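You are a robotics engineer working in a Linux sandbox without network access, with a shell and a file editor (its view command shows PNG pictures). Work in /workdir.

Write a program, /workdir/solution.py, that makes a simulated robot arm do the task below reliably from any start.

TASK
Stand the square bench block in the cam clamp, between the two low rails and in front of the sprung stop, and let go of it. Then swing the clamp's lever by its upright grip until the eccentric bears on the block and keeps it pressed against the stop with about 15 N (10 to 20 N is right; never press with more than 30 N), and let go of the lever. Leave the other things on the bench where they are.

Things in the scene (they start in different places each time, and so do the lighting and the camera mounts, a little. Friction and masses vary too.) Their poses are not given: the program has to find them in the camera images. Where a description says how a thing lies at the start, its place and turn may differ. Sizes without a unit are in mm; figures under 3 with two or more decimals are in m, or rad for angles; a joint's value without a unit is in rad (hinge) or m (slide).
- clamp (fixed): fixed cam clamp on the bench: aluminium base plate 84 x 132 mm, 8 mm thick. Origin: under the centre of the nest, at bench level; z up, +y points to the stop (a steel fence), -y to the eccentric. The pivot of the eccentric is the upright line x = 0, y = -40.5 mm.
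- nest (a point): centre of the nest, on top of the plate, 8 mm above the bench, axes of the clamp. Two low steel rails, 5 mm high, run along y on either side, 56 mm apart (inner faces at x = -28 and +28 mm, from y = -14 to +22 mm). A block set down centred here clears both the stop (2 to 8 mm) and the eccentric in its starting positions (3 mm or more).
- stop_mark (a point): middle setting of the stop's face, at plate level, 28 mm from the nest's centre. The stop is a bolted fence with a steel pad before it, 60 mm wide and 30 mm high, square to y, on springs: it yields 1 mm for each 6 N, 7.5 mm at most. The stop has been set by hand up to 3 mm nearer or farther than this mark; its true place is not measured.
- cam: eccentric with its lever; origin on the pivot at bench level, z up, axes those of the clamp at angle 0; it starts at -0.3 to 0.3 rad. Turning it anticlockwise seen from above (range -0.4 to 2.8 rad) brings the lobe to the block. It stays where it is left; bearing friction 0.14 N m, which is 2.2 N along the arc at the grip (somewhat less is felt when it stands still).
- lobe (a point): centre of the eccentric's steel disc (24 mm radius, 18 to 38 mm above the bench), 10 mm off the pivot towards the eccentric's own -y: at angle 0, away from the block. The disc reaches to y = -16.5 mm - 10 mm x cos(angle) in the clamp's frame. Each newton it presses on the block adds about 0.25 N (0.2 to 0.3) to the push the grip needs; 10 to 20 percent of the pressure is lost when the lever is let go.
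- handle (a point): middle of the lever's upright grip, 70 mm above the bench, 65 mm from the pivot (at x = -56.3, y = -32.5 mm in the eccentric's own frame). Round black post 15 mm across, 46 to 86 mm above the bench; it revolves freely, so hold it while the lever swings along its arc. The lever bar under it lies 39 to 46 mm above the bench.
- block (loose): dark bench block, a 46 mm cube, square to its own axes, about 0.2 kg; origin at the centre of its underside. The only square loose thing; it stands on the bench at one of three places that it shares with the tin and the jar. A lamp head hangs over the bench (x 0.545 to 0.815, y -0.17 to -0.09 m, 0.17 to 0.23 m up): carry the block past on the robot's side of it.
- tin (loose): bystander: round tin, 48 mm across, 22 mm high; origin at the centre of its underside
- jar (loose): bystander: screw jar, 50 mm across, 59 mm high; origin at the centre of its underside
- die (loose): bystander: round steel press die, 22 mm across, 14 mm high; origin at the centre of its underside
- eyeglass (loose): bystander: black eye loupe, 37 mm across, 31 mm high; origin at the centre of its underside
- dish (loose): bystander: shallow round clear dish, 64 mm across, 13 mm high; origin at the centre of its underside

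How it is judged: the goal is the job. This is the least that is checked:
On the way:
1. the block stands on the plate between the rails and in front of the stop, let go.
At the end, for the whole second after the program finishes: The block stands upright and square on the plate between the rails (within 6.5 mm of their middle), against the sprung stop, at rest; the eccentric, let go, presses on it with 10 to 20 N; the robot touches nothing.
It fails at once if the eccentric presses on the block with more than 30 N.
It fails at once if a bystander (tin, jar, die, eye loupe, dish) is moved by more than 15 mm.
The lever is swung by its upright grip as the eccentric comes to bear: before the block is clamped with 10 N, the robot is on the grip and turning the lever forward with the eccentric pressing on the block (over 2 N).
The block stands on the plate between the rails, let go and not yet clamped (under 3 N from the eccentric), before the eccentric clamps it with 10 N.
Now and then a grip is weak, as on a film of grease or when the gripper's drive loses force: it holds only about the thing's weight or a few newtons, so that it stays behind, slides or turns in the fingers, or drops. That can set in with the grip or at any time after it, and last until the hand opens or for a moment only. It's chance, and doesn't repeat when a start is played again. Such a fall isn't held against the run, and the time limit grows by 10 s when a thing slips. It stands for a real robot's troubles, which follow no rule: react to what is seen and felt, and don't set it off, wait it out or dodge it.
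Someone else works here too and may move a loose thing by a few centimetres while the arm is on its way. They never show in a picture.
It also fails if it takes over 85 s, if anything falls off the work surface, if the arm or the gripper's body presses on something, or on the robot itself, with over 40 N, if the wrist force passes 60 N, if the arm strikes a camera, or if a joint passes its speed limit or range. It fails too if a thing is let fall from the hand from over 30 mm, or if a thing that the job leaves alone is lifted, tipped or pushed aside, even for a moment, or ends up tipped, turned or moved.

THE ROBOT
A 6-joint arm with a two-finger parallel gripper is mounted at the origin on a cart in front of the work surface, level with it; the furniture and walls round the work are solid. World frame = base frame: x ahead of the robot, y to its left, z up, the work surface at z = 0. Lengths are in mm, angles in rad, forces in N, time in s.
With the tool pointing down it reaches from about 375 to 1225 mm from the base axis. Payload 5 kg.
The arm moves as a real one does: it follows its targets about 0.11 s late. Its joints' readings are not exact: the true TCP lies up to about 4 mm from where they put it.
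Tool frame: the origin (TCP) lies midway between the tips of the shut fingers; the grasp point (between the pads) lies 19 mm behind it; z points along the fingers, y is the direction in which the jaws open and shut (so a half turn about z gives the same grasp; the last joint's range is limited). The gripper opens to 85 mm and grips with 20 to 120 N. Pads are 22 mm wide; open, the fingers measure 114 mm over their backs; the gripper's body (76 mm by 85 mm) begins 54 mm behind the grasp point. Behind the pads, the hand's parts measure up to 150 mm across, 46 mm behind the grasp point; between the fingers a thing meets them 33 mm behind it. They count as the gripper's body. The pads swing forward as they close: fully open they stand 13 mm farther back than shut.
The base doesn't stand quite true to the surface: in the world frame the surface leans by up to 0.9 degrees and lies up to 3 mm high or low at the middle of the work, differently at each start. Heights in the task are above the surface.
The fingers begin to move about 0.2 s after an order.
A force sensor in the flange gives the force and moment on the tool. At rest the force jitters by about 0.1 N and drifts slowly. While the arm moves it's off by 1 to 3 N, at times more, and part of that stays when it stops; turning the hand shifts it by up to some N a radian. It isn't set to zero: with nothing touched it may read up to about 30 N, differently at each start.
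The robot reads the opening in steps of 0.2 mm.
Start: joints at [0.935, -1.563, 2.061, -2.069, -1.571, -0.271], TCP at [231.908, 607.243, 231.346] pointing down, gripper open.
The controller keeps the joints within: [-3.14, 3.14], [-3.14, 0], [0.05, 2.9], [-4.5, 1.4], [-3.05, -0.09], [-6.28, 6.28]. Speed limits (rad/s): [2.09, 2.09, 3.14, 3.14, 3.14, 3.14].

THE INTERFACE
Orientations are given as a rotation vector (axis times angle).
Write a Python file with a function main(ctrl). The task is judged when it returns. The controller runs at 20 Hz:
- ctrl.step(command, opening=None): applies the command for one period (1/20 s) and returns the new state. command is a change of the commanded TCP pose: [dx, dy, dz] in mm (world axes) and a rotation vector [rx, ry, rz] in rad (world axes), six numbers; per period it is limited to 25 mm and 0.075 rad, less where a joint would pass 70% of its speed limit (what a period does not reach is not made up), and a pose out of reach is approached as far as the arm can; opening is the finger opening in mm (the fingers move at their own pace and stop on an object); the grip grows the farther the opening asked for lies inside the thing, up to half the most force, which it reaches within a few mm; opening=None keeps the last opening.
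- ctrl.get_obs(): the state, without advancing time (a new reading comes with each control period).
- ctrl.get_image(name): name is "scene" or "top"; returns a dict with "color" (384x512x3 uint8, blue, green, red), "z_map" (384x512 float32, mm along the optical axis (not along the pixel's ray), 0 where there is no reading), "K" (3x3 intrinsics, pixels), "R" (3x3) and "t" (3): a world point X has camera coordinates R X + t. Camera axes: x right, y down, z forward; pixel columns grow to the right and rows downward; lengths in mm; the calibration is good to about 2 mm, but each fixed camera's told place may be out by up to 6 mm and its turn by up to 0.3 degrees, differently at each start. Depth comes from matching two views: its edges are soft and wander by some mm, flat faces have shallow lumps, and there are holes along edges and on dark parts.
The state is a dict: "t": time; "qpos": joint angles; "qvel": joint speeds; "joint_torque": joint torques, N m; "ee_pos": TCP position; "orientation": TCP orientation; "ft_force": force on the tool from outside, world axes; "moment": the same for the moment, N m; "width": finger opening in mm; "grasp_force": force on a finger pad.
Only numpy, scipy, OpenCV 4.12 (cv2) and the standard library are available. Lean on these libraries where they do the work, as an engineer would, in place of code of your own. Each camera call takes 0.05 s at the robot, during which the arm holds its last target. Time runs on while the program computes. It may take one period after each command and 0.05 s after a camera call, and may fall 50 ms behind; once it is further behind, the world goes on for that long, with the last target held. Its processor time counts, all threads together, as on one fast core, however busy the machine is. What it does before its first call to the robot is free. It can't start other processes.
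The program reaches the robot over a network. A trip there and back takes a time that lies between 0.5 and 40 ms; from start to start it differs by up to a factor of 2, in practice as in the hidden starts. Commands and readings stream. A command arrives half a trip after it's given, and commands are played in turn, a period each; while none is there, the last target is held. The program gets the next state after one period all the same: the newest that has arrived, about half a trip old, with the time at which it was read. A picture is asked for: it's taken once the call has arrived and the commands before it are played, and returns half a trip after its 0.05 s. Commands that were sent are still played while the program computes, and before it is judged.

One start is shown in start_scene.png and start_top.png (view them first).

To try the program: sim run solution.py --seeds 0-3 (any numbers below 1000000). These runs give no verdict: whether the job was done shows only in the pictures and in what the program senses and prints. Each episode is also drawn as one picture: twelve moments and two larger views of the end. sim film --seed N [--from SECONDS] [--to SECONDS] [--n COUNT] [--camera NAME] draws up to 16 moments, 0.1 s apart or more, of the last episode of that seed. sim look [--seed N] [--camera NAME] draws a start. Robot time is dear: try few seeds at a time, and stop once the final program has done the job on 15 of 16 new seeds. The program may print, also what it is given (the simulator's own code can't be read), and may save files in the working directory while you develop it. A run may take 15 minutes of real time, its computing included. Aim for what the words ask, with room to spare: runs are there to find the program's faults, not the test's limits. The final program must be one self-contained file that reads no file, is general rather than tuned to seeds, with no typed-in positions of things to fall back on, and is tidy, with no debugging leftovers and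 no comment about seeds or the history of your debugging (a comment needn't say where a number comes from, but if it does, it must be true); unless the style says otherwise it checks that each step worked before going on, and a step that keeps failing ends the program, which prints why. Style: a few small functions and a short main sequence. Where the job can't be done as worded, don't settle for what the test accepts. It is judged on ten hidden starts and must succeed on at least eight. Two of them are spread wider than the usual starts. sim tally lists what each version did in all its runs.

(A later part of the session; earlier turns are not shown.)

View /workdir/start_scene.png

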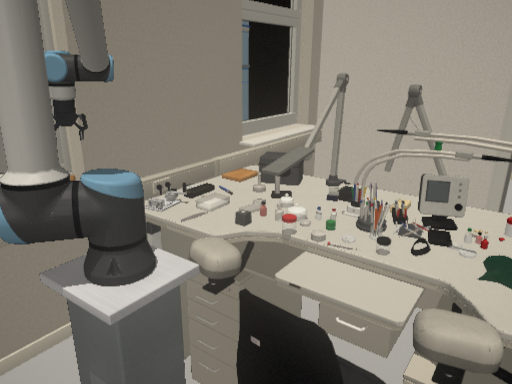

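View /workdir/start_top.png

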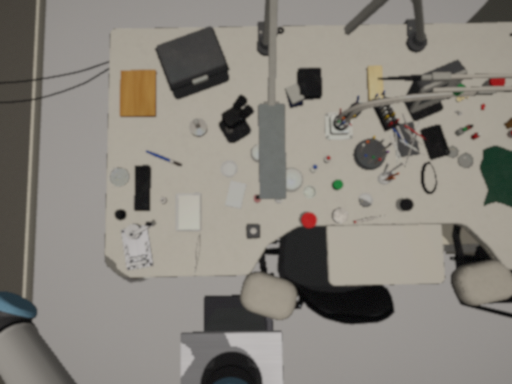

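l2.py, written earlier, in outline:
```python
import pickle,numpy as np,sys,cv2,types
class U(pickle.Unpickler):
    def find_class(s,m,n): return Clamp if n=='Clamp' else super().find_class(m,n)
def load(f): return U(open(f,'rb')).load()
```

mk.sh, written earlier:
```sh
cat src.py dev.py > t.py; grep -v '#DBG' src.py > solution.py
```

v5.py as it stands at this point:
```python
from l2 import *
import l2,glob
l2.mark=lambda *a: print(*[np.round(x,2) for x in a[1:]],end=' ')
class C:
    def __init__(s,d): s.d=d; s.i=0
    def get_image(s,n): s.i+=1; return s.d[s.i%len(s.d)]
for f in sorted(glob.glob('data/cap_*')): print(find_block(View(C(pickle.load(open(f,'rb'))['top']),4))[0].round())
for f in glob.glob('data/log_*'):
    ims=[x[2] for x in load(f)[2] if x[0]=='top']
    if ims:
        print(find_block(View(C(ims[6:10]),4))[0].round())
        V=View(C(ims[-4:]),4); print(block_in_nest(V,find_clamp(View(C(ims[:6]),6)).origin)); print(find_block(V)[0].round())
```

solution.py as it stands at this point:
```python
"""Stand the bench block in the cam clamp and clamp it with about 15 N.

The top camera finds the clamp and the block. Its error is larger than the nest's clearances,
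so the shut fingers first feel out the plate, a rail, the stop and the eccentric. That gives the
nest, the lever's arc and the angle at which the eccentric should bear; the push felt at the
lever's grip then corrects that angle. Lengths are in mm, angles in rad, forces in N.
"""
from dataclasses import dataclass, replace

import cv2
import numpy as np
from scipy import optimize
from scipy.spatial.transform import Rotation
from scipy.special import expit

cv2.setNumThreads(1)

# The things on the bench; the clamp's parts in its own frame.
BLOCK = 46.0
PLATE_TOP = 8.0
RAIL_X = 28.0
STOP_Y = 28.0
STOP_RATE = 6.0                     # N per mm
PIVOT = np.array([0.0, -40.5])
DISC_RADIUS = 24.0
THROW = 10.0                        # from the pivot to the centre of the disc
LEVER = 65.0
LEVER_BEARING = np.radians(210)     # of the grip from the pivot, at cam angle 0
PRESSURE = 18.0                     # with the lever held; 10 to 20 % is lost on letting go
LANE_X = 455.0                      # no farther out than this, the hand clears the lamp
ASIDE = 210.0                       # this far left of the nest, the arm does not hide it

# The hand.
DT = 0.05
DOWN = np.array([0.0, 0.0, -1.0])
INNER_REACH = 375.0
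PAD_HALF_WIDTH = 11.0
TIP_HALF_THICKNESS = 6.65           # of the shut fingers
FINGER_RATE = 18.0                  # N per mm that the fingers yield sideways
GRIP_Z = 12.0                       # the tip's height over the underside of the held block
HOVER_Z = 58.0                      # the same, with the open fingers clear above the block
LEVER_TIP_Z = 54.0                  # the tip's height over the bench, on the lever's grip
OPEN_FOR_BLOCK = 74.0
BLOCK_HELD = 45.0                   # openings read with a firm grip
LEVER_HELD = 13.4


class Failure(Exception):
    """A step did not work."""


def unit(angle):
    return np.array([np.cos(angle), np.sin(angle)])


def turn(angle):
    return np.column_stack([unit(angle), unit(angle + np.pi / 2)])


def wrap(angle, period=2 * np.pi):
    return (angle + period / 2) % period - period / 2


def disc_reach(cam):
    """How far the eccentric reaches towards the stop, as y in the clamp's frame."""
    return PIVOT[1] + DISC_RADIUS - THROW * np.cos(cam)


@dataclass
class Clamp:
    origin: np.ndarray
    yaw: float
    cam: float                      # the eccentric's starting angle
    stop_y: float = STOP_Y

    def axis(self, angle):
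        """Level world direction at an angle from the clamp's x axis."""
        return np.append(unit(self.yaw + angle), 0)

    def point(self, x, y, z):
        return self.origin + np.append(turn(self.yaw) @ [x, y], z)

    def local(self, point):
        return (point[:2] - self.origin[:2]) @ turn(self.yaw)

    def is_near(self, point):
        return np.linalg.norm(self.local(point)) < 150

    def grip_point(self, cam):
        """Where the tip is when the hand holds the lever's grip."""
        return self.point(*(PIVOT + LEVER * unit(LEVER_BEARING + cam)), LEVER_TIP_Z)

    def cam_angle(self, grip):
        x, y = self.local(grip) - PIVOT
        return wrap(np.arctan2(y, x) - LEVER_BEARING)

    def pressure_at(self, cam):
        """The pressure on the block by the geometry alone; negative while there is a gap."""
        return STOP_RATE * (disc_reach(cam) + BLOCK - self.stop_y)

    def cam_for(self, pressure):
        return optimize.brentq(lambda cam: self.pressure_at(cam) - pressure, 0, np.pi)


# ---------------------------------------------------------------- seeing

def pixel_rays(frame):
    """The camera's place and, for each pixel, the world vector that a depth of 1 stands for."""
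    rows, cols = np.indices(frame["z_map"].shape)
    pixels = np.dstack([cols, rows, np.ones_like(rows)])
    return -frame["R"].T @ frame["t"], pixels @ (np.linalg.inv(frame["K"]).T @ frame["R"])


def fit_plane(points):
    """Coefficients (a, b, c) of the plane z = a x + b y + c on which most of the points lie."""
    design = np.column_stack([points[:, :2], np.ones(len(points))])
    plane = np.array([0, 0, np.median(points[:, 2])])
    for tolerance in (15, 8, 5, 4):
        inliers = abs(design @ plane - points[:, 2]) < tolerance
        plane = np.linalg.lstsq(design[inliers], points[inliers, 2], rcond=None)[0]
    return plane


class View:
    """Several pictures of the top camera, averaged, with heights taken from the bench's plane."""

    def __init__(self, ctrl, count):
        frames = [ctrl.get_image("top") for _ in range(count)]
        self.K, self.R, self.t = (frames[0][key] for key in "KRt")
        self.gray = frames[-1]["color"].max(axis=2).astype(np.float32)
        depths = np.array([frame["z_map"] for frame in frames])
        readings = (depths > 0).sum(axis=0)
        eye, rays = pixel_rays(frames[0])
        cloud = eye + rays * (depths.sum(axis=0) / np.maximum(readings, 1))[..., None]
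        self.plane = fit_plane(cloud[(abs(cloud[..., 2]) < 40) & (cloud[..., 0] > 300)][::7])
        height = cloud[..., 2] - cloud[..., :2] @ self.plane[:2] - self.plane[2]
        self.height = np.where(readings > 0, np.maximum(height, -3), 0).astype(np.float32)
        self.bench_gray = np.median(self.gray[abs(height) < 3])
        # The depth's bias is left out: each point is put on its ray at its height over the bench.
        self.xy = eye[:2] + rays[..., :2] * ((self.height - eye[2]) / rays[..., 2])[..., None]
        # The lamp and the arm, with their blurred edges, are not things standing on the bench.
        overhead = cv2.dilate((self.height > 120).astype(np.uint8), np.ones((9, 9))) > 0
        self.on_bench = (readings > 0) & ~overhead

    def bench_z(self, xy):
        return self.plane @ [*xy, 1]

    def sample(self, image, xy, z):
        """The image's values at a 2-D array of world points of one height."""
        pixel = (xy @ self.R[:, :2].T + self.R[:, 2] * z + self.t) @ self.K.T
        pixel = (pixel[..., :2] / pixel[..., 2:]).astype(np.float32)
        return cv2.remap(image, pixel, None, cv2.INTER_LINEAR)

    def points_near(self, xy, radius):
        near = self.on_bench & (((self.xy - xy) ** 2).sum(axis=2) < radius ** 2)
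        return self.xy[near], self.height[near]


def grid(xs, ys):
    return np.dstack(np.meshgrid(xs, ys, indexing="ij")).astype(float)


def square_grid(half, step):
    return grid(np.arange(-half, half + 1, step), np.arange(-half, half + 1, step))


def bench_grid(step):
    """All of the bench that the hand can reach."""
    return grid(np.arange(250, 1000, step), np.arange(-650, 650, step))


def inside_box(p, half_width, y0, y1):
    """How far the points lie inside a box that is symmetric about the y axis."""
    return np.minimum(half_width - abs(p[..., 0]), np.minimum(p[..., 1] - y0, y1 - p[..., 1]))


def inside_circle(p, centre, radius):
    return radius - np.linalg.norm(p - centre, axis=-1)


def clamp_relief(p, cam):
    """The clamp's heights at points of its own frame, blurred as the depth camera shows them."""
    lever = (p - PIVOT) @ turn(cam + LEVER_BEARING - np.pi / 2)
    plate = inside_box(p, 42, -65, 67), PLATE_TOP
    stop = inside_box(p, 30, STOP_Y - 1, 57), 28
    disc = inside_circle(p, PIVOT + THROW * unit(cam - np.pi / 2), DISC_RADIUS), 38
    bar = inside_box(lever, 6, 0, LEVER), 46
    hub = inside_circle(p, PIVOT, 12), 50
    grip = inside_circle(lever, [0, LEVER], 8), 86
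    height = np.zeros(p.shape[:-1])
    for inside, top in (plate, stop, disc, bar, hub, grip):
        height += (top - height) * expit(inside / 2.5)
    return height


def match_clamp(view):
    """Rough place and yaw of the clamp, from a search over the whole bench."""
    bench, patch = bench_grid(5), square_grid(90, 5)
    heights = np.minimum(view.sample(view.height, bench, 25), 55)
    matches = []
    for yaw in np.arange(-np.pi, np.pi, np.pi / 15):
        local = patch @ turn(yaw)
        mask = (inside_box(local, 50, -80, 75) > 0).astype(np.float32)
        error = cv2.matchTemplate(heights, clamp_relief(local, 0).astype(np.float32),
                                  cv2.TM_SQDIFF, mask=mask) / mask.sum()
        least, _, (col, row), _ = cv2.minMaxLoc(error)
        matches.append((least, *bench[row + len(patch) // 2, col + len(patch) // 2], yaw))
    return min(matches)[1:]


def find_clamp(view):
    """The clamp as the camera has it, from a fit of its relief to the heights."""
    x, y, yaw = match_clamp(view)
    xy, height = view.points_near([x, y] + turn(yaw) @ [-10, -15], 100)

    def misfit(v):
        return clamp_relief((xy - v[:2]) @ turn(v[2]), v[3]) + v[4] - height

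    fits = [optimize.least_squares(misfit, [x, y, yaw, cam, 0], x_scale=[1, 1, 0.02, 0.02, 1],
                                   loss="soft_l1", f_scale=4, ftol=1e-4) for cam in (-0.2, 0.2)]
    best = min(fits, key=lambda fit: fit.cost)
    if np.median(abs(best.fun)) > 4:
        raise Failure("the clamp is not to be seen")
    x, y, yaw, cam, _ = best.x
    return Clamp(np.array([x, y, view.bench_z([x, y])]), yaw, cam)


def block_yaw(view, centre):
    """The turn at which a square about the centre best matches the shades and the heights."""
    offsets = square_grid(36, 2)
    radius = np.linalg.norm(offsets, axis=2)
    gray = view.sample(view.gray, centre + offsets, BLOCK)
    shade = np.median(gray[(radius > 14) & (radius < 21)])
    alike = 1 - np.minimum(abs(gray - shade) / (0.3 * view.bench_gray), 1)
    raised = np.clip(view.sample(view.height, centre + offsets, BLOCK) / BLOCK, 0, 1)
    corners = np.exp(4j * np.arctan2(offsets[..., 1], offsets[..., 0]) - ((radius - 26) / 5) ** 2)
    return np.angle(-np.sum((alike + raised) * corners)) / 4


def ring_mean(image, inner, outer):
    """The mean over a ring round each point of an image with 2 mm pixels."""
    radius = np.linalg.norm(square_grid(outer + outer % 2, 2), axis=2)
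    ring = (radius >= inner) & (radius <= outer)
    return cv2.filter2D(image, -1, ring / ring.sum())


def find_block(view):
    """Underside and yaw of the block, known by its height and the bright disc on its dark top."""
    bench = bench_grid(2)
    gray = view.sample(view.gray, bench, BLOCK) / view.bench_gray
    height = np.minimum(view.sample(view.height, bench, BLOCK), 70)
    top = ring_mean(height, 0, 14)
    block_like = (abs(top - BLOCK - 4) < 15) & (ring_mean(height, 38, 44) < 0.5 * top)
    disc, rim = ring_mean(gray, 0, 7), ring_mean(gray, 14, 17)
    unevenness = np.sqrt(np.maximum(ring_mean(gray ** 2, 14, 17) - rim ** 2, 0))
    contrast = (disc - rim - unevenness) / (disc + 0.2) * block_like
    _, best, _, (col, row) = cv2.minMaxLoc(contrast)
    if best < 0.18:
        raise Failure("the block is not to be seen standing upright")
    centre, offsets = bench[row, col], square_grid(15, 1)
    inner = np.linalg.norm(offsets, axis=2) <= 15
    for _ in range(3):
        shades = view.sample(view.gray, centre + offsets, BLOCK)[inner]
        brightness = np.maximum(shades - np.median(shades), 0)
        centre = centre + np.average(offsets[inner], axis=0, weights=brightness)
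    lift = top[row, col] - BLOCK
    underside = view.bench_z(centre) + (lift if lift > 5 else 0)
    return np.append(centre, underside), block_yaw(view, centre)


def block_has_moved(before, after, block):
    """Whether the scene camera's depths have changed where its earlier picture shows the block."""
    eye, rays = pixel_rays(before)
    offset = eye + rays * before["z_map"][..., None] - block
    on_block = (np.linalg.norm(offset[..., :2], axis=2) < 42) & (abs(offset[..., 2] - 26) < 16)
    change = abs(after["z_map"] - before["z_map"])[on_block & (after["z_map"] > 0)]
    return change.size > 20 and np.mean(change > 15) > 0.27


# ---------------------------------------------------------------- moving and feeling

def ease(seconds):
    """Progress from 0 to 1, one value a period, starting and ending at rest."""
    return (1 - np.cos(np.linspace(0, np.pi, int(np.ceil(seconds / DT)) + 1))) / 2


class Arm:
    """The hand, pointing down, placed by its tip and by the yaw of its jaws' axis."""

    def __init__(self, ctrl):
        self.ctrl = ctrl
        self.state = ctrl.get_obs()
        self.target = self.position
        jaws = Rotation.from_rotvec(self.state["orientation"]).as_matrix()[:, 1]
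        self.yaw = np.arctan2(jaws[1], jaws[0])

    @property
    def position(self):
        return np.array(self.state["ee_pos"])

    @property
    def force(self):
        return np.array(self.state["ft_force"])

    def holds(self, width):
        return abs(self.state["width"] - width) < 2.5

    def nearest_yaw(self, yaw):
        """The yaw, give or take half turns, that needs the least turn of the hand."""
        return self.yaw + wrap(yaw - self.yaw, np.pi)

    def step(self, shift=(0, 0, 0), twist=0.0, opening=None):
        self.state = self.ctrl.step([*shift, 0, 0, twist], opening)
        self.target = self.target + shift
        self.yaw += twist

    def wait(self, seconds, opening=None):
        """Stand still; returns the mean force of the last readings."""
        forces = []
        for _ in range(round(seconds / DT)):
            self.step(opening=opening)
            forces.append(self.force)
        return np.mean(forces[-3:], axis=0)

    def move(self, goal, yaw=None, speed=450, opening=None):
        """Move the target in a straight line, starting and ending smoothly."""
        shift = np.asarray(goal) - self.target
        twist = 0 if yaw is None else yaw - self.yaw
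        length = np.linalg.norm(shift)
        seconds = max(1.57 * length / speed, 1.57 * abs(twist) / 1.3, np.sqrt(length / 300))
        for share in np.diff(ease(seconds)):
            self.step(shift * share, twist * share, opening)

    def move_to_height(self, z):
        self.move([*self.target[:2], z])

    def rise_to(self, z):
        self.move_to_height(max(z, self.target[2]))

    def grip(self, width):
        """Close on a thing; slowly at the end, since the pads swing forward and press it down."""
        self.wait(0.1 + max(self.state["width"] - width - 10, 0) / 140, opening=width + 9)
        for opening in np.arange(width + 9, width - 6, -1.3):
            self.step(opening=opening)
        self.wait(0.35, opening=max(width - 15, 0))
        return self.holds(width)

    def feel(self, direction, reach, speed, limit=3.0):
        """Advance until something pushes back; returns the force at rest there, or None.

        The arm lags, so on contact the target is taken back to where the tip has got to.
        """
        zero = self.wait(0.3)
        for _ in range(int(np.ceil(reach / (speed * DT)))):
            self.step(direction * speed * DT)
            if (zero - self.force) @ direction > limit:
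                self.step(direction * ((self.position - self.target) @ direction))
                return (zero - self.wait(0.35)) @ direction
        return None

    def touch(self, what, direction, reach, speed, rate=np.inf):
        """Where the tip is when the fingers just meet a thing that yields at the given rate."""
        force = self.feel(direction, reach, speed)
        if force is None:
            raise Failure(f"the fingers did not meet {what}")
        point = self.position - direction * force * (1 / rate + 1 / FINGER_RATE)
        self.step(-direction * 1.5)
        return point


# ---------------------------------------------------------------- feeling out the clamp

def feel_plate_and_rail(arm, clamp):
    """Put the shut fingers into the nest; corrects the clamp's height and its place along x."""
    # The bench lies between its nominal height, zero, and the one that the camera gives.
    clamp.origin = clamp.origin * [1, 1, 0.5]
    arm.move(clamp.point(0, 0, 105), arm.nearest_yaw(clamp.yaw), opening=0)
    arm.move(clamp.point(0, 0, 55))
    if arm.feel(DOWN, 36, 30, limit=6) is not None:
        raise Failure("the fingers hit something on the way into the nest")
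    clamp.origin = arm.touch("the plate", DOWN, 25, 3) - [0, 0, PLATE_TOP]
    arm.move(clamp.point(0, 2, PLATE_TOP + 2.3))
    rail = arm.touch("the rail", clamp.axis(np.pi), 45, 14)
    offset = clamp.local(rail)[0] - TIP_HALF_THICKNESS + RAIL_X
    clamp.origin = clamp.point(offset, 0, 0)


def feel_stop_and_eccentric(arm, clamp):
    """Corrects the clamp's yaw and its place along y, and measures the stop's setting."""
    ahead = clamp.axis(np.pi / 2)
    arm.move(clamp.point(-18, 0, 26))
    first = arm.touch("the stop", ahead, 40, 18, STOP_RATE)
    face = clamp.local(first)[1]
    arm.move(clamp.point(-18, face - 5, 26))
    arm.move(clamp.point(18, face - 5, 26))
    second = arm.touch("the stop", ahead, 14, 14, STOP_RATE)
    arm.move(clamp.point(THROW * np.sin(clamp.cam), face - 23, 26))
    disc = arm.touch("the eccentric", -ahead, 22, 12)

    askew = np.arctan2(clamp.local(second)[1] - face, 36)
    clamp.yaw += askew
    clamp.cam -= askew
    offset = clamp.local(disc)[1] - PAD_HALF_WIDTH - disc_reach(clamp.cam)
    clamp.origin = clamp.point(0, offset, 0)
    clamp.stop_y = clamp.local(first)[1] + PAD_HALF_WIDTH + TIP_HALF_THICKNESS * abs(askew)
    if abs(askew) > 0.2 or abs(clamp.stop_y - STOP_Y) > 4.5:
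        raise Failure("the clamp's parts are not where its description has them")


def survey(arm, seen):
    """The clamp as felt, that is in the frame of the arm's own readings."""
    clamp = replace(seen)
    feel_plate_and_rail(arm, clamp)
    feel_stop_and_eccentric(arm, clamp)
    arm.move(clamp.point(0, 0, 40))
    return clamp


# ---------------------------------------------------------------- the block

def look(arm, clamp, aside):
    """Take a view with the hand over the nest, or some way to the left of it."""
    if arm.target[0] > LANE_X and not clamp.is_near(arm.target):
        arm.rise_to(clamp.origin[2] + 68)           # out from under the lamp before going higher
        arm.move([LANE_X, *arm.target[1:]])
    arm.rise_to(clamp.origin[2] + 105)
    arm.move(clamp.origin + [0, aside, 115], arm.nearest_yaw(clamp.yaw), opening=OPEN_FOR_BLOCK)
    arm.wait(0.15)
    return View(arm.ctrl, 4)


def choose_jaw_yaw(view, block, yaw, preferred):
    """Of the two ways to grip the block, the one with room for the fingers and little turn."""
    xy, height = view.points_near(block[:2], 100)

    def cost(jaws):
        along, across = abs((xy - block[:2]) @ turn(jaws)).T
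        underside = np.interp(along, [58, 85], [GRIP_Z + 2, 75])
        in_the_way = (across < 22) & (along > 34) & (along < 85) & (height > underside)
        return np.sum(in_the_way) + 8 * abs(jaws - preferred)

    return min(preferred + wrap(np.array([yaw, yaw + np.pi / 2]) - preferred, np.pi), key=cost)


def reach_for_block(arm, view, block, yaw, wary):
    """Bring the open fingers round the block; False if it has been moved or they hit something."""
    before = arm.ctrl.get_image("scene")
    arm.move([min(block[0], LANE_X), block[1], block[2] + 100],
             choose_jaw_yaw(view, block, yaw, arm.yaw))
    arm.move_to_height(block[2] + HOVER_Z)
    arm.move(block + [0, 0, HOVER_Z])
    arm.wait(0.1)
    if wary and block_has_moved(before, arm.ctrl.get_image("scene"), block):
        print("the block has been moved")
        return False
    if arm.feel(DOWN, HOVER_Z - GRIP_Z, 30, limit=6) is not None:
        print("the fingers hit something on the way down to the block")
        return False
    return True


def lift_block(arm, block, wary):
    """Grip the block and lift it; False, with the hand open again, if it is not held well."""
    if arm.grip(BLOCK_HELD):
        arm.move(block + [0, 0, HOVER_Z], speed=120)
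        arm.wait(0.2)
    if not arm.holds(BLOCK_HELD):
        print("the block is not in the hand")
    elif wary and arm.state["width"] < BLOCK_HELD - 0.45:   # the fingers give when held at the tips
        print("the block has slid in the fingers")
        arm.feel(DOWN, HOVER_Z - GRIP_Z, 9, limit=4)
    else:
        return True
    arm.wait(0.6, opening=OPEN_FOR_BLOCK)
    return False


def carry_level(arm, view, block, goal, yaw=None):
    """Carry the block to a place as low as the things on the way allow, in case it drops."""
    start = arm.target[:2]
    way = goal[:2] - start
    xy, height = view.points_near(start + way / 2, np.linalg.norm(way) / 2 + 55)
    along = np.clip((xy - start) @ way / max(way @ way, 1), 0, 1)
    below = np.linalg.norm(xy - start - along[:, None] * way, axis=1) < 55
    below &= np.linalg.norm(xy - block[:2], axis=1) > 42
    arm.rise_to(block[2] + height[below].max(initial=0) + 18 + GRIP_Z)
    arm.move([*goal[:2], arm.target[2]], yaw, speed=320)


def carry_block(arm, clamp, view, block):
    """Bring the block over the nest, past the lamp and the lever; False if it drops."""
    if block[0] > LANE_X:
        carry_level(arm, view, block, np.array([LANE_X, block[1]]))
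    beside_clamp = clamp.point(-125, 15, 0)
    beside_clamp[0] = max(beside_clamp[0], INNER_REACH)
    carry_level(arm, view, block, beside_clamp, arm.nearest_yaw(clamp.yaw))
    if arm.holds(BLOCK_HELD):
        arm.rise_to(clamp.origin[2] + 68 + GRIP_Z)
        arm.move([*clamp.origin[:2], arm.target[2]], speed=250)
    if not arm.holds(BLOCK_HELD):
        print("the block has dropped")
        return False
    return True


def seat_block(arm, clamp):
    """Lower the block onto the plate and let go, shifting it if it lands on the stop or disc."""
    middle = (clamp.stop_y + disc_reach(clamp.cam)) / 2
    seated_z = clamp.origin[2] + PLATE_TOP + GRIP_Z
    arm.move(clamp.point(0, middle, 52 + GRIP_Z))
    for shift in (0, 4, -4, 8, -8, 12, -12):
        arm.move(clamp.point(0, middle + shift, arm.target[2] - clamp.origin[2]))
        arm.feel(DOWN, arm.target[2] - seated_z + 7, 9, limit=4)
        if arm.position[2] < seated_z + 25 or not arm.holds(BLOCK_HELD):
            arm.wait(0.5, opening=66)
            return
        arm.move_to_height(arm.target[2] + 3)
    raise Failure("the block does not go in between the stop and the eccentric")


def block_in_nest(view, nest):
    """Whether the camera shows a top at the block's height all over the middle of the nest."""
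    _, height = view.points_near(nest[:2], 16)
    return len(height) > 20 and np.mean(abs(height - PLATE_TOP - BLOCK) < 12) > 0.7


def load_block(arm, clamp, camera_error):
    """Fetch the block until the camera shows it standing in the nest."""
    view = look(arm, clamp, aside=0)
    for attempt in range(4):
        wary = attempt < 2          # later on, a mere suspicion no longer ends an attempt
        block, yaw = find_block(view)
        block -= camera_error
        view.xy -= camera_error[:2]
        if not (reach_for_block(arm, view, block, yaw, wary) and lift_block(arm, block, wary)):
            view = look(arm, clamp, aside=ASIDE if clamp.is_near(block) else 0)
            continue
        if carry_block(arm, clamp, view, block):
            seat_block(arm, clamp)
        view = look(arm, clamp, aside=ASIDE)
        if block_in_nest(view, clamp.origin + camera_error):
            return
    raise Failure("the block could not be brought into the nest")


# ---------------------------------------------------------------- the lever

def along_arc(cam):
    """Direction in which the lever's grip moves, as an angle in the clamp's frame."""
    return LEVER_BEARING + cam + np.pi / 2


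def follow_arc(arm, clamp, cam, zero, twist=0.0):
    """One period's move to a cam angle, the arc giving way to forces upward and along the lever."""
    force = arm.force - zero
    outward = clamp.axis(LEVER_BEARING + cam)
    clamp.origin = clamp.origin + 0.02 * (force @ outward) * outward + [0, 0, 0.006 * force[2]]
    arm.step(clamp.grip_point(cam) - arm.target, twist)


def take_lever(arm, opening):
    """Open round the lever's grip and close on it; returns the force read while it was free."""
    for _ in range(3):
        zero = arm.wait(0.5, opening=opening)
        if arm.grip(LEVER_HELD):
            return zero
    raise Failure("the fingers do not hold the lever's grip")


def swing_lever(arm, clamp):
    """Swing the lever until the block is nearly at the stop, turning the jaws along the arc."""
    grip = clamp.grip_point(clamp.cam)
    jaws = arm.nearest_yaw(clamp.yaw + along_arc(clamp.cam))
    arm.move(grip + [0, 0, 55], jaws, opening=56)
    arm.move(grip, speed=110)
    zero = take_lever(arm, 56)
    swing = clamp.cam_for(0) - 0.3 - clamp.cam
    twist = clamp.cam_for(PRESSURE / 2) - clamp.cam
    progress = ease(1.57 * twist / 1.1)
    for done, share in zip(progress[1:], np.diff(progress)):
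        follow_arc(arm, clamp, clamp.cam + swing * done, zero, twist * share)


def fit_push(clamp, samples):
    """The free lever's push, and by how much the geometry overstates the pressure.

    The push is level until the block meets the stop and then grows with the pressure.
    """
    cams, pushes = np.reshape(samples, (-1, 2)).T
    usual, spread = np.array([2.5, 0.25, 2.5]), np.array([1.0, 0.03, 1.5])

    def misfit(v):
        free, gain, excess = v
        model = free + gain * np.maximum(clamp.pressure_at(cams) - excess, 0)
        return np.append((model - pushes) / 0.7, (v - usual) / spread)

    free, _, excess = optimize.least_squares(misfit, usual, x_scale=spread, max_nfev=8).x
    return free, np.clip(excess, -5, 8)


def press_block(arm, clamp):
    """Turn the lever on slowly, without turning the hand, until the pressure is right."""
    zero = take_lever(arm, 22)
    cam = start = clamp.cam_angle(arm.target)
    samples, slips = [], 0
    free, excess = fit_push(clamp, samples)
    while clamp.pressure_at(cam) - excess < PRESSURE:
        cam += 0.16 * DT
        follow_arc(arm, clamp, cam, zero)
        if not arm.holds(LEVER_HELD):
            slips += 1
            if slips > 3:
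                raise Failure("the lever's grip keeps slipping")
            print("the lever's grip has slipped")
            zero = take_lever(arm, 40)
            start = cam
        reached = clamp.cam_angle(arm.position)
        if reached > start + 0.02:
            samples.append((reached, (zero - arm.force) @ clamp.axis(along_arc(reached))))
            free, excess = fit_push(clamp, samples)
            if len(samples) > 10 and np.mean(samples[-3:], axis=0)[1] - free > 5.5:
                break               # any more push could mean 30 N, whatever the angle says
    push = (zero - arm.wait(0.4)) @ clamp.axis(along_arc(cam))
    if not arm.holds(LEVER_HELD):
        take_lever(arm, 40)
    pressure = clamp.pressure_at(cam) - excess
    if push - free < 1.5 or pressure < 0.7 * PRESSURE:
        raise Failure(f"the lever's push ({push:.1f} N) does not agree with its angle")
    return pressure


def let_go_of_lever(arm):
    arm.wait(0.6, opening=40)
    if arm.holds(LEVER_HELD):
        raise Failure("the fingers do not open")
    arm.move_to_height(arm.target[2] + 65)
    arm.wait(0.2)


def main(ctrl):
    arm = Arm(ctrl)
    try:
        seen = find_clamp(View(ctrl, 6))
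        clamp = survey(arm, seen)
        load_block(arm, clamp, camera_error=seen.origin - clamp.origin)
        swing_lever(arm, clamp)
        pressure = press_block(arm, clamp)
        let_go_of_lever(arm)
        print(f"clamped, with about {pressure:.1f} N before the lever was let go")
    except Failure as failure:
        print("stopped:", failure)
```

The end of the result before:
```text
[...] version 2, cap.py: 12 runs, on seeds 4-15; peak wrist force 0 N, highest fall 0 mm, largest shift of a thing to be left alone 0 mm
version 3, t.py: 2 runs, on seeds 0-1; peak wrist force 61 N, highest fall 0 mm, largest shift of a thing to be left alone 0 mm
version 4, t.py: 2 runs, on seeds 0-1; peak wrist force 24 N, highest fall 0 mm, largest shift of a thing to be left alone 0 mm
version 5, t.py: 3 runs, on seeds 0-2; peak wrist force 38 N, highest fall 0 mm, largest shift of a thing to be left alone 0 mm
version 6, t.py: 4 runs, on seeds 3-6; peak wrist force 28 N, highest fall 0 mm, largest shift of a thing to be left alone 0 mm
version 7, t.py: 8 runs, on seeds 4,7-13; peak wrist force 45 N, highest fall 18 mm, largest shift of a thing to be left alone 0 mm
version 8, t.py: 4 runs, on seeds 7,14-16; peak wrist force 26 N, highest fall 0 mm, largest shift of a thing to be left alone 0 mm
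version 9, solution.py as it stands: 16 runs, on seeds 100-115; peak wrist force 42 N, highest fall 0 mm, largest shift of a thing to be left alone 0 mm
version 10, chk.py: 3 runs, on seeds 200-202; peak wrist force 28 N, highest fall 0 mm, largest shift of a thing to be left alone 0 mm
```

```bash
cd /workdir; sim film --seed 111 --from 17.5 --to 19.4 --n 4 --camera top; sim film --seed 109 --from 33 --to 37.7 --n 6 --camera top; ls -t pics | head -12; sed -i 's/^KEEP=False/KEEP=True/' dev.py; sh mk.sh; sim run t.py --seeds 109,111 | grep -v -e drawn
```

```text
picture: /workdir/pics/part_2_111.png
picture: /workdir/pics/part_3_109.png
part_3_109.png
part_2_111.png
film_58_115.png
film_58_114.png
film_58_113.png
film_58_112.png
film_58_111.png
film_58_110.png
film_58_109.png
film_58_108.png
film_50_202.png
film_50_201.png
seed 109: ran (49.79 s, 0.07 s of it while the program computed)
  peaks (forces smoothed over 0.04 s; joint_speed as a share of its limit): {'wrist_N': 24.7, 'joint_speed': 0.49}
  printed:
    8.5 the plate [418.11 284.15   6.4 ] 4.7
    10.4 the rail [415.48 272.12   8.7 ] 4.76
    12.2 the stop [408.44 275.79  24.52] 4.87
    14.0 the stop [410.43 311.72  24.48] 4.65
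    15.9 the eccentric [439.83 293.23  24.27] 1.18
    15.9 survey [6.27 8.87 3.05] askew -0.01 cam 0.1 stop 25.97
    17.5 contrast 0.37 0.03 43.65
    17.5 block [ 484.61 -231.64    9.32] 0.11
    17.6 jaws [11.26  1.31]
    20.4 scene 161 0.12
    23.4 grip 45.29 57.99
    24.3 lifted 45.29 60.33
    24.3 carry 46.0
    25.0 carry 80.47
    33.0 seat 0 8.7 44.62
    35.4 nest 85 [43.4  49.09 51.4  52.95 54.37]
    39.2 lever 13.32
    42.6 press Clamp(origin=array([424.23333116, 293.15793407,  -1.72130992]), yaw=np.float64(1.5155786173377308), cam=np.float64(0.10346498301765049), stop_y=np.float64(25.970009651564173)) [ -6.23   5.19 -13.21]
    47.1 end [2.32 0.23 2.39] push 6.33 by push 16.03 pressure 18.51
    clamped, with about 18.5 N before the lever was let go
    data/log_3769_13647.pkl
seed 111: ran (47.51 s, 0.13 s of it while the program computed)
  peaks (forces smoothed over 0.04 s; joint_speed as a share of its limit): {'wrist_N': 21.58, 'joint_speed': 0.61}
  printed:
    7.2 the plate [422.99 312.74   9.7 ] 2.23
    9.4 the rail [422.32 295.81  12.02] 5.73
    11.4 the stop [409.86 298.13  27.83] 3.46
    13.3 the stop [406.27 333.95  27.79] 4.57
    15.2 the eccentric [437.81 317.64  27.59] 1.17
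    15.2 survey [-0.65  4.49  6.17] askew 0.02 cam -0.1 stop 25.44
    16.7 contrast 0.34 0.34 44.85
    16.7 block [449.29  -8.62   4.28] 0.78
    16.8 jaws [7.12 5.44]
    18.5 scene 123 0.06
    21.6 grip 45.07 60.2
    22.4 lifted 44.84 61.44
    22.6 carry 55.58
    30.2 seat 0 3.9 44.84
    32.6 nest 85 [46.37 48.76 51.78 53.53 55.19]
    36.6 lever 13.32
    40.2 press Clamp(origin=array([422.78205388, 317.12335923,   1.78204916]), yaw=np.float64(1.6707102943267664), cam=np.float64(-0.1021096841574397), stop_y=np.float64(25.43599308836858)) [ 6.6  -9.39  0.94]
    44.8 end [2.82 0.22 3.19] push 6.81 by push 15.94 pressure 18.4
    clamped, with about 18.4 N before the lever was let go
    data/log_4141_13670.pkl
2 run
```

View /workdir/pics/part_3_109.png

View /workdir/pics/film_58_109.png

View /workdir/pics/part_2_111.png

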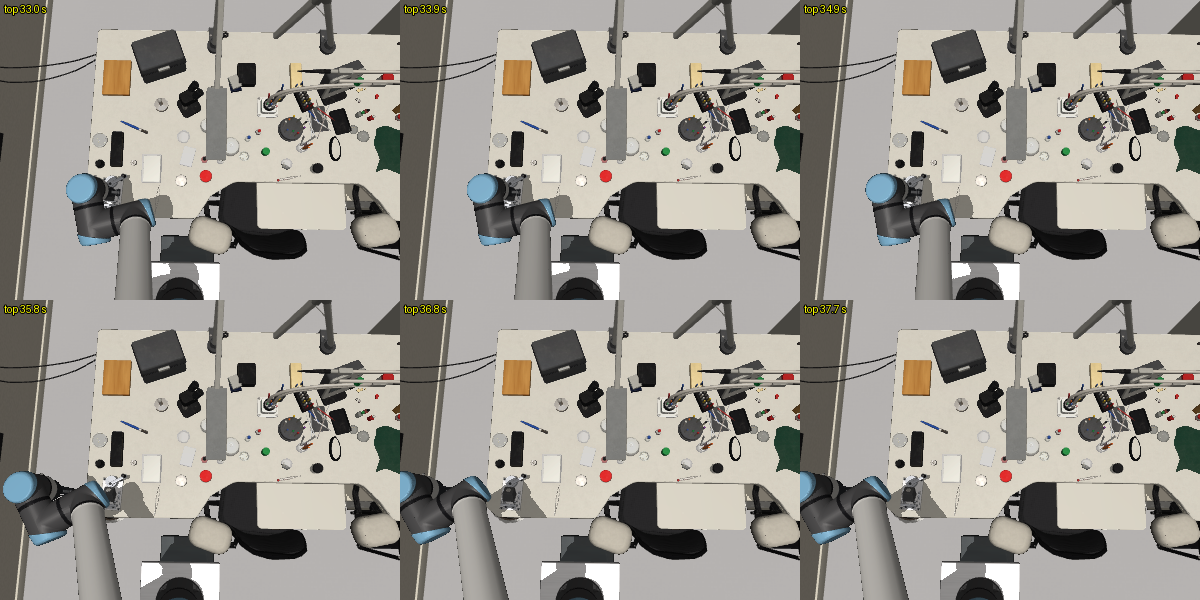

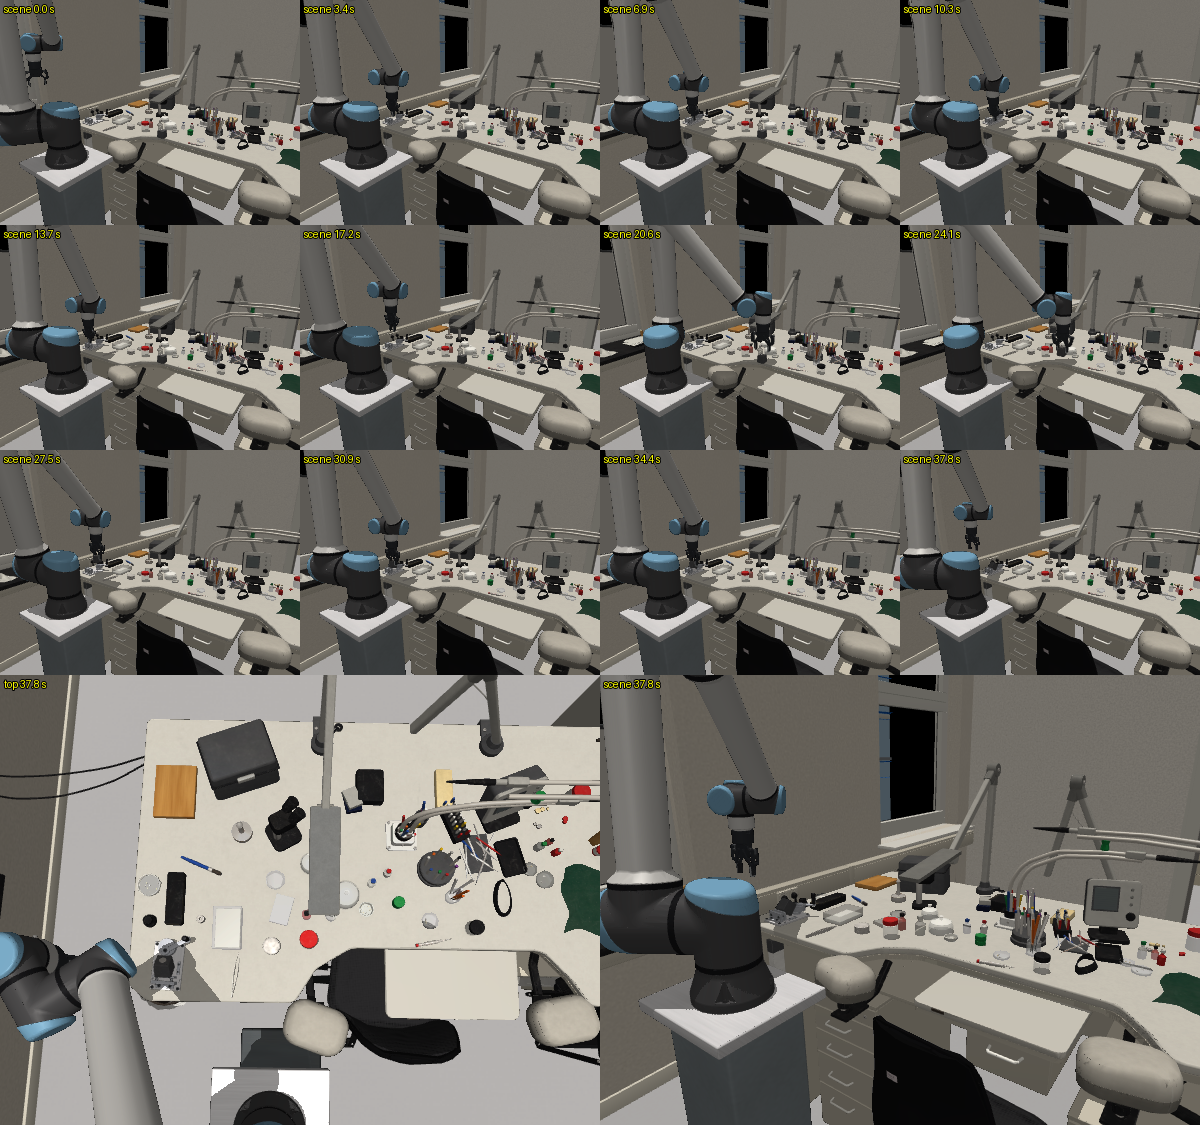

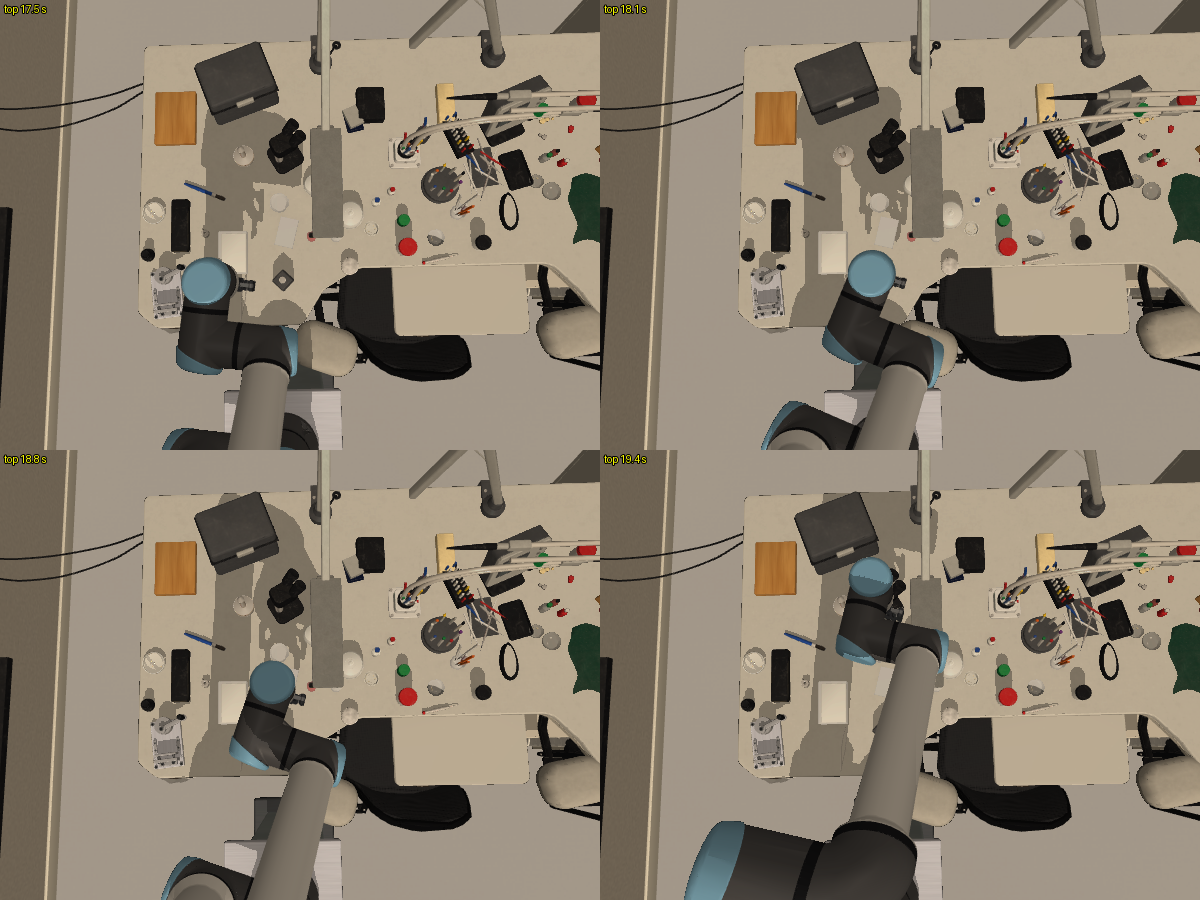

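```bash
cd /workdir; python3 - <<'E'
s=open('src.py').read()
def rep(a,b):
    global s
    assert s.count(a)==1,a
    s=s.replace(a,b)
rep('''    block_like = (abs(top - BLOCK - 4) < 15) & (ring_mean(height, 38, 44) < 0.5 * top)
    disc, rim = ring_mean(gray, 0, 7), ring_mean(gray, 14, 17)
    unevenness = np.sqrt(np.maximum(ring_mean(gray ** 2, 14, 17) - rim ** 2, 0))
    contrast = (disc - rim - unevenness) / (disc + 0.2) * block_like
''','''    block_like = (abs(top - BLOCK - 4) < 15) & (ring_mean(height, 38, 44) < 0.5 * top)
    block_like &= bench[..., 0] < FETCH_X
    disc, rim = ring_mean(gray, 0, 7), ring_mean(gray, 14, 17)
    unevenness = np.sqrt(np.maximum(ring_mean(gray ** 2, 14, 17) - rim ** 2, 0))
    contrast = (disc - rim - unevenness) / (disc + 0.2) * block_like
''')
rep('''ASIDE =''','''FETCH_X = 660.0                     # beyond this the bench is too crowded for the hand to go low
ASIDE =''')
rep('''RAIL_X = 28.0
''','''RAIL_X = 28.0
RAIL_TOP = 13.0
''')
a=s.index('def carry_block'); b=s.index('def block_in_nest')
s=s[:a]+'''def entry_point(clamp, z):
    """Beside the nest, over a rail: the eccentric's curve leaves the block more room here."""
    return clamp.point(-ENTRY_X, clamp.stop_y - BLOCK / 2 - 7.5, z + GRIP_Z)


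def carry_block(arm, clamp, view, block):
    """Bring the block over the nest's entry, past the lamp and the lever; False if it drops."""
    if block[0] > LANE_X:
        carry_level(arm, view, block, np.array([LANE_X, block[1]]))
    beside_clamp = clamp.point(-125, 15, 0)
    beside_clamp[0] = max(beside_clamp[0], INNER_REACH)
    carry_level(arm, view, block, beside_clamp, arm.nearest_yaw(clamp.yaw))
    if arm.holds(BLOCK_HELD):
        arm.rise_to(entry_point(clamp, 62)[2])
        arm.move([*entry_point(clamp, 0)[:2], arm.target[2]], speed=250)
    if not arm.holds(BLOCK_HELD):
        print("the block has dropped")
        return False
    return True


def lower_onto_rail(arm, clamp):
    """Lower the block until it meets the rail, backing off from the stop if it lands on that."""
    rail_z = entry_point(clamp, RAIL_TOP)[2]
    arm.move(entry_point(clamp, 46))
    for _ in range(3):
        arm.feel(DOWN, arm.target[2] - rail_z + 6, 9)
        mark('rail',arm.position[2]-rail_z,arm.state['width']) #DBG
        if arm.position[2] < rail_z + 20:
            return
        arm.move_to_height(arm.target[2] + 3)
        arm.move(arm.target - 3 * clamp.axis(np.pi / 2))
    if arm.position[2] > rail_z + 34:
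        raise Failure("the block does not go down beside the stop")


def seat_block(arm, clamp):
    """Find the rail and the stop with the block, slide it in along the stop and stand it down.

    This works wherever the block sits in the fingers, and gives it no edge to tip over.
    """
    ahead, inward = clamp.axis(np.pi / 2), clamp.axis(0)
    lower_onto_rail(arm, clamp)
    arm.move_to_height(arm.target[2] + 3)
    force = arm.feel(ahead, clamp.stop_y - BLOCK / 2 + 6 - clamp.local(arm.target)[1], 13) or 0
    mark('inhand',clamp.stop_y-23-clamp.local(arm.position)[1]+force/5,force) #DBG
    arm.move(arm.target - ahead * (force / STOP_RATE + 2.2))
    if arm.feel(inward, ENTRY_X - BLOCK / 2 + 3, 25, limit=8) is not None:
        raise Failure("the block does not go in between the stop and the eccentric")
    arm.move(arm.target - inward * clamp.local(arm.target)[0])
    z0=arm.target[2] #DBG
    arm.feel(DOWN, RAIL_TOP - PLATE_TOP + 5, 8)
    mark('seat',z0-arm.position[2],arm.state['width']) #DBG
    arm.wait(0.5, opening=66)


'''+s[b:]
rep('''ASIDE =''','''ENTRY_X = 43.0                      # how far to the side of the nest the block is lowered
ASIDE =''')
# a block that lands high on every try is not slid in
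rep('''    if arm.position[2] > rail_z + 34:
        raise Failure("the block does not go down beside the stop")''','''    raise Failure("the block does not go down beside the stop")''')
rep("if arm.position[2] < rail_z + 20:","if arm.position[2] < rail_z + 20 or not arm.holds(BLOCK_HELD):")
open('src.py','w').write(s)
E
sh mk.sh
cat > v5.py <<'E'
from l2 import *
import l2,glob
l2.mark=lambda *a: print(*[np.round(x,2) for x in a[1:]],end=' | ')
class C:
    def __init__(s,d): s.d=d; s.i=0
    def get_image(s,n): s.i+=1; return s.d[s.i%len(s.d)]
for f in sorted(glob.glob('data/cap_*')): find_block(View(C(pickle.load(open(f,'rb'))['top']),4))
for f in glob.glob('data/log_*'):
    ims=[x[2] for x in load(f)[2] if x[0]=='top']
    if ims: find_block(View(C(ims[6:10]),4))
E
python3 v5.py; echo; sim run t.py --seeds 109,111,16,17 | tee out.txt | grep -v -e 'the plate \[' -e 'the rail \[' -e 'the stop \[' -e 'the eccentric \[' -e ' press ' -e drawn -e printed -e jaws -e carry
```

```text
0.38 0.06 46.59 | 0.35 0.02 42.74 | 0.34 0.08 43.44 | 0.38 0.0 40.27 | 0.38 0.0 41.02 | 0.39 0.0 41.75 | 0.35 0.01 43.32 | 0.31 0.0 41.57 | 0.33 0.0 41.95 | 0.35 0.01 43.13 | 0.37 0.0 46.64 | 0.4 0.0 43.76 | 0.33 0.01 43.15 | 0.32 0.0 44.79 | 0.33 0.01 46.23 | 0.37 0.01 43.69 | 0.33 0.0 44.54 | 0.35 0.02 43.5 | 0.37 0.04 44.53 | 0.33 0.01 42.82 | 0.37 0.01 43.65 | 0.38 0.01 40.04 | 0.33 0.02 40.87 | 0.34 -0.0 44.85 | 
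seed 109: ran (53.74 s, 0.17 s of it while the program computed)
  peaks (forces smoothed over 0.04 s; joint_speed as a share of its limit): {'wrist_N': 26.61, 'joint_speed': 0.49}
    15.9 survey [6.27 8.86 3.05] askew -0.01 cam 0.11 stop 26.06
    17.5 contrast 0.37 0.01 43.65
    17.5 block [ 484.61 -231.64    9.33] 0.11
    20.4 scene 161 0.12
    23.4 grip 45.29 57.98
    24.3 lifted 45.29 60.33
    32.0 rail 3.94 45.29
    33.4 inhand 2.57 3.18
    37.0 seat 8.36 45.29
    39.4 nest 87 [43.94 49.11 52.91 55.44 56.79]
    43.1 lever 13.32
    51.0 end [2.31 0.23 2.48] push 6.35 by push 16.16 pressure 18.45
    clamped, with about 18.5 N before the lever was let go
    data/log_3769_13647.pkl
seed 111: ran (51.41 s, 0.08 s of it while the program computed)
  peaks (forces smoothed over 0.04 s; joint_speed as a share of its limit): {'wrist_N': 21.59, 'joint_speed': 0.61}
    15.2 survey [-0.65  4.5   6.17] askew 0.02 cam -0.1 stop 25.43
    16.6 contrast 0.34 0.0 45.05
    16.6 block [449.29  -8.62   4.41] 0.78
    18.5 scene 112 0.05
    21.5 grip 45.07 60.19
    22.4 lifted 44.84 61.44
    28.9 rail 0.98 44.84
    30.6 inhand -0.8 2.78
    34.1 seat 7.95 44.84
    36.5 nest 83 [47.45 49.14 51.66 53.09 54.67]
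    40.5 lever 13.32
    48.7 end [2.32 0.22 4.05] push 6.39 by push 16.3 pressure 18.02
    clamped, with about 18.0 N before the lever was let go
    data/log_4141_13670.pkl
seed 16: ran (63.14 s, 0.1 s of it while the program computed)
  peaks (forces smoothed over 0.04 s; joint_speed as a share of its limit): {'wrist_N': 25.64, 'joint_speed': 0.49}; upsets: ['block was moved 20 mm at 18.7 s']
    15.7 survey [4.39 1.18 2.5 ] askew -0.04 cam -0.29 stop 25.05
    17.1 contrast 0.32 0.0 43.48
    17.1 block [ 540.26 -332.76    8.49] 0.76
    20.6 scene 119 0.62
    the block has been moved
    24.4 contrast 0.32 -0.0 43.67
    24.4 block [ 559.97 -336.77    8.52] -0.78
    27.8 scene 124 0.1
    30.9 grip 44.84 60.83
    31.7 lifted 44.84 61.22
    40.5 rail 2.33 44.84
    42.0 inhand 2.42 2.65
    45.5 seat 8.11 44.84
    47.9 nest 77 [48.68 50.46 52.26 53.76 54.56]
    52.1 lever 13.32
    60.4 end [1.76 0.21 2.16] push 5.47 by push 14.85 pressure 18.24
    clamped, with about 18.2 N before the lever was let go
    data/log_3828_13998.pkl
seed 17: ran (51.16 s, 0.09 s of it while the program computed)
  peaks (forces smoothed over 0.04 s; joint_speed as a share of its limit): {'wrist_N': 22.19, 'joint_speed': 0.49}
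    15.1 survey [ 6.37 -4.36  4.95] askew -0.06 cam 0.15 stop 27.15
    16.6 contrast 0.34 0.0 47.78
    16.6 block [435.28 -78.32   1.97] -0.59
    18.7 scene 156 0.01
    21.7 grip 45.07 60.11
    22.6 lifted 45.07 61.38
    29.5 rail -0.81 45.07
    31.1 inhand -0.31 2.6
    34.5 seat 7.3 45.07
    36.9 nest 81 [50.89 53.11 54.87 56.33 57.59]
    40.6 lever 13.32
    48.4 end [2.31 0.25 1.62] push 6.57 by push 17.03 pressure 18.16
    clamped, with about 18.2 N before the lever was let go
    data/log_3983_13638.pkl
4 run
```

```bash
cd /workdir; python3 - <<'E'
s=open('src.py').read()
a=s.index("    for _ in range(3):\n        arm.feel(DOWN, arm.target[2] - rail_z"); b=s.index('def seat_block')
s=s[:a]+'''    arm.feel(DOWN, arm.target[2] - rail_z + 6, 9)
    if arm.position[2] > rail_z + 20:               # on the stop, or hanging low in the fingers
        arm.move_to_height(arm.target[2] + 3)
        arm.move(arm.target - 4 * clamp.axis(np.pi / 2))
        arm.feel(DOWN, arm.target[2] - rail_z + 6, 9)
    mark('rail',arm.position[2]-rail_z,arm.state['width']) #DBG
    if arm.position[2] > rail_z + 31:
        raise Failure("the block does not go down beside the stop")


'''+s[b:]
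s=s.replace('best < 0.18','best < 0.15')
s=s.replace("This works wherever the block sits in the fingers, and gives it no edge to tip over.","This allows for the block sitting off centre in the fingers, and gives it no edge to tip over.")
open('src.py','w').write(s)
E
sh mk.sh; awk 'length>100' solution.py; sim run solution.py --seeds 300-307 | grep -v -e drawn -e printed
```

```text
seed 300: ran (59.08 s, 0.08 s of it while the program computed)
  peaks (forces smoothed over 0.04 s; joint_speed as a share of its limit): {'wrist_N': 28.89, 'joint_speed': 0.5}; upsets: ['block was moved 15 mm at 19.3 s']
    the block has been moved
    clamped, with about 18.2 N before the lever was let go
seed 301: ran (62.61 s, 0.17 s of it while the program computed)
  peaks (forces smoothed over 0.04 s; joint_speed as a share of its limit): {'wrist_N': 19.93, 'joint_speed': 0.47}; upsets: ['block was moved 23 mm at 19.8 s']
    the block has been moved
    clamped, with about 18.4 N before the lever was let go
seed 302: ran (55.94 s, 0.05 s of it while the program computed)
  peaks (forces smoothed over 0.04 s; joint_speed as a share of its limit): {'wrist_N': 22.91, 'joint_speed': 0.5}; upsets: ['block was moved 35 mm at 17.8 s']
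    the block has been moved
    clamped, with about 18.4 N before the lever was let go
seed 303: ran (52.7 s, 0.06 s of it while the program computed)
  peaks (forces smoothed over 0.04 s; joint_speed as a share of its limit): {'wrist_N': 22.54, 'joint_speed': 0.5}
    clamped, with about 18.4 N before the lever was let go
seed 304: ran (56.0 s, 0.11 s of it while the program computed)
  peaks (forces smoothed over 0.04 s; joint_speed as a share of its limit): {'wrist_N': 16.31, 'joint_speed': 0.48}
    clamped, with about 18.3 N before the lever was let go
seed 305: ran (62.63 s, 0.13 s of it while the program computed)
  peaks (forces smoothed over 0.04 s; joint_speed as a share of its limit): {'wrist_N': 22.54, 'joint_speed': 0.47}; upsets: ['block was moved 32 mm at 19.7 s']
    the block has been moved
    clamped, with about 18.2 N before the lever was let go
seed 306: ran (59.23 s, 0.13 s of it while the program computed)
  peaks (forces smoothed over 0.04 s; joint_speed as a share of its limit): {'wrist_N': 18.26, 'joint_speed': 0.49}; upsets: ['block was moved 31 mm at 17.4 s']
    the block has been moved
    clamped, with about 18.4 N before the lever was let go
seed 307: ran (54.28 s, 0.18 s of it while the program computed)
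  peaks (forces smoothed over 0.04 s; joint_speed as a share of its limit): {'wrist_N': 23.88, 'joint_speed': 0.48}
    clamped, with about 18.4 N before the lever was let go
8 run
```

```bash
cd /workdir; sim run solution.py --seeds 308-315 | grep -v -e drawn -e printed; sim tally | tail -3; grep -n -e DBG -e 'mark(' -e -i -e seed solution.py; wc -l solution.py
```

```text
seed 308: ran (52.83 s, 0.09 s of it while the program computed)
  peaks (forces smoothed over 0.04 s; joint_speed as a share of its limit): {'wrist_N': 28.1, 'joint_speed': 0.48}; upsets: ['block was moved 21 mm at 10.2 s']
    clamped, with about 18.2 N before the lever was let go
seed 309: ran (53.88 s, 0.07 s of it while the program computed)
  peaks (forces smoothed over 0.04 s; joint_speed as a share of its limit): {'wrist_N': 18.77, 'joint_speed': 0.49}
    clamped, with about 18.4 N before the lever was let go
seed 310: ran (57.13 s, 0.1 s of it while the program computed)
  peaks (forces smoothed over 0.04 s; joint_speed as a share of its limit): {'wrist_N': 20.27, 'joint_speed': 0.49}
    clamped, with about 18.2 N before the lever was let go
seed 311: ran (58.84 s, 0.14 s of it while the program computed)
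  peaks (forces smoothed over 0.04 s; joint_speed as a share of its limit): {'wrist_N': 24.29, 'joint_speed': 0.47}
    clamped, with about 18.1 N before the lever was let go
seed 312: ran (53.83 s, 0.11 s of it while the program computed)
  peaks (forces smoothed over 0.04 s; joint_speed as a share of its limit): {'wrist_N': 20.85, 'joint_speed': 0.5}; upsets: ['block was moved 31 mm at 17.7 s']
    the block has been moved
    clamped, with about 18.5 N before the lever was let go
seed 313: ran (62.97 s, 0.07 s of it while the program computed)
  peaks (forces smoothed over 0.04 s; joint_speed as a share of its limit): {'wrist_N': 25.66, 'joint_speed': 0.49}; upsets: ['block was moved 16 mm at 3.1 s']
    the block is not in the hand
    clamped, with about 18.0 N before the lever was let go
seed 314: ran (56.39 s, 0.07 s of it while the program computed)
  peaks (forces smoothed over 0.04 s; joint_speed as a share of its limit): {'wrist_N': 24.2, 'joint_speed': 0.49}; upsets: ['block was moved 18 mm at 17.7 s']
    the block has been moved
    clamped, with about 18.1 N before the lever was let go
seed 315: ran (54.17 s, 0.05 s of it while the program computed)
  peaks (forces smoothed over 0.04 s; joint_speed as a share of its limit): {'wrist_N': 29.3, 'joint_speed': 0.49}
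    clamped, with about 18.1 N before the lever was let go
8 run
version 11, t.py: 2 runs, on seeds 109,111; peak wrist force 25 N, highest fall 0 mm, largest shift of a thing to be left alone 0 mm
version 12, t.py: 4 runs, on seeds 16-17,109,111; peak wrist force 27 N, highest fall 0 mm, largest shift of a thing to be left alone 0 mm
version 13, solution.py as it stands: 16 runs, on seeds 300-315; peak wrist force 29 N, highest fall 0 mm, largest shift of a thing to be left alone 0 mm
675 solution.py
```

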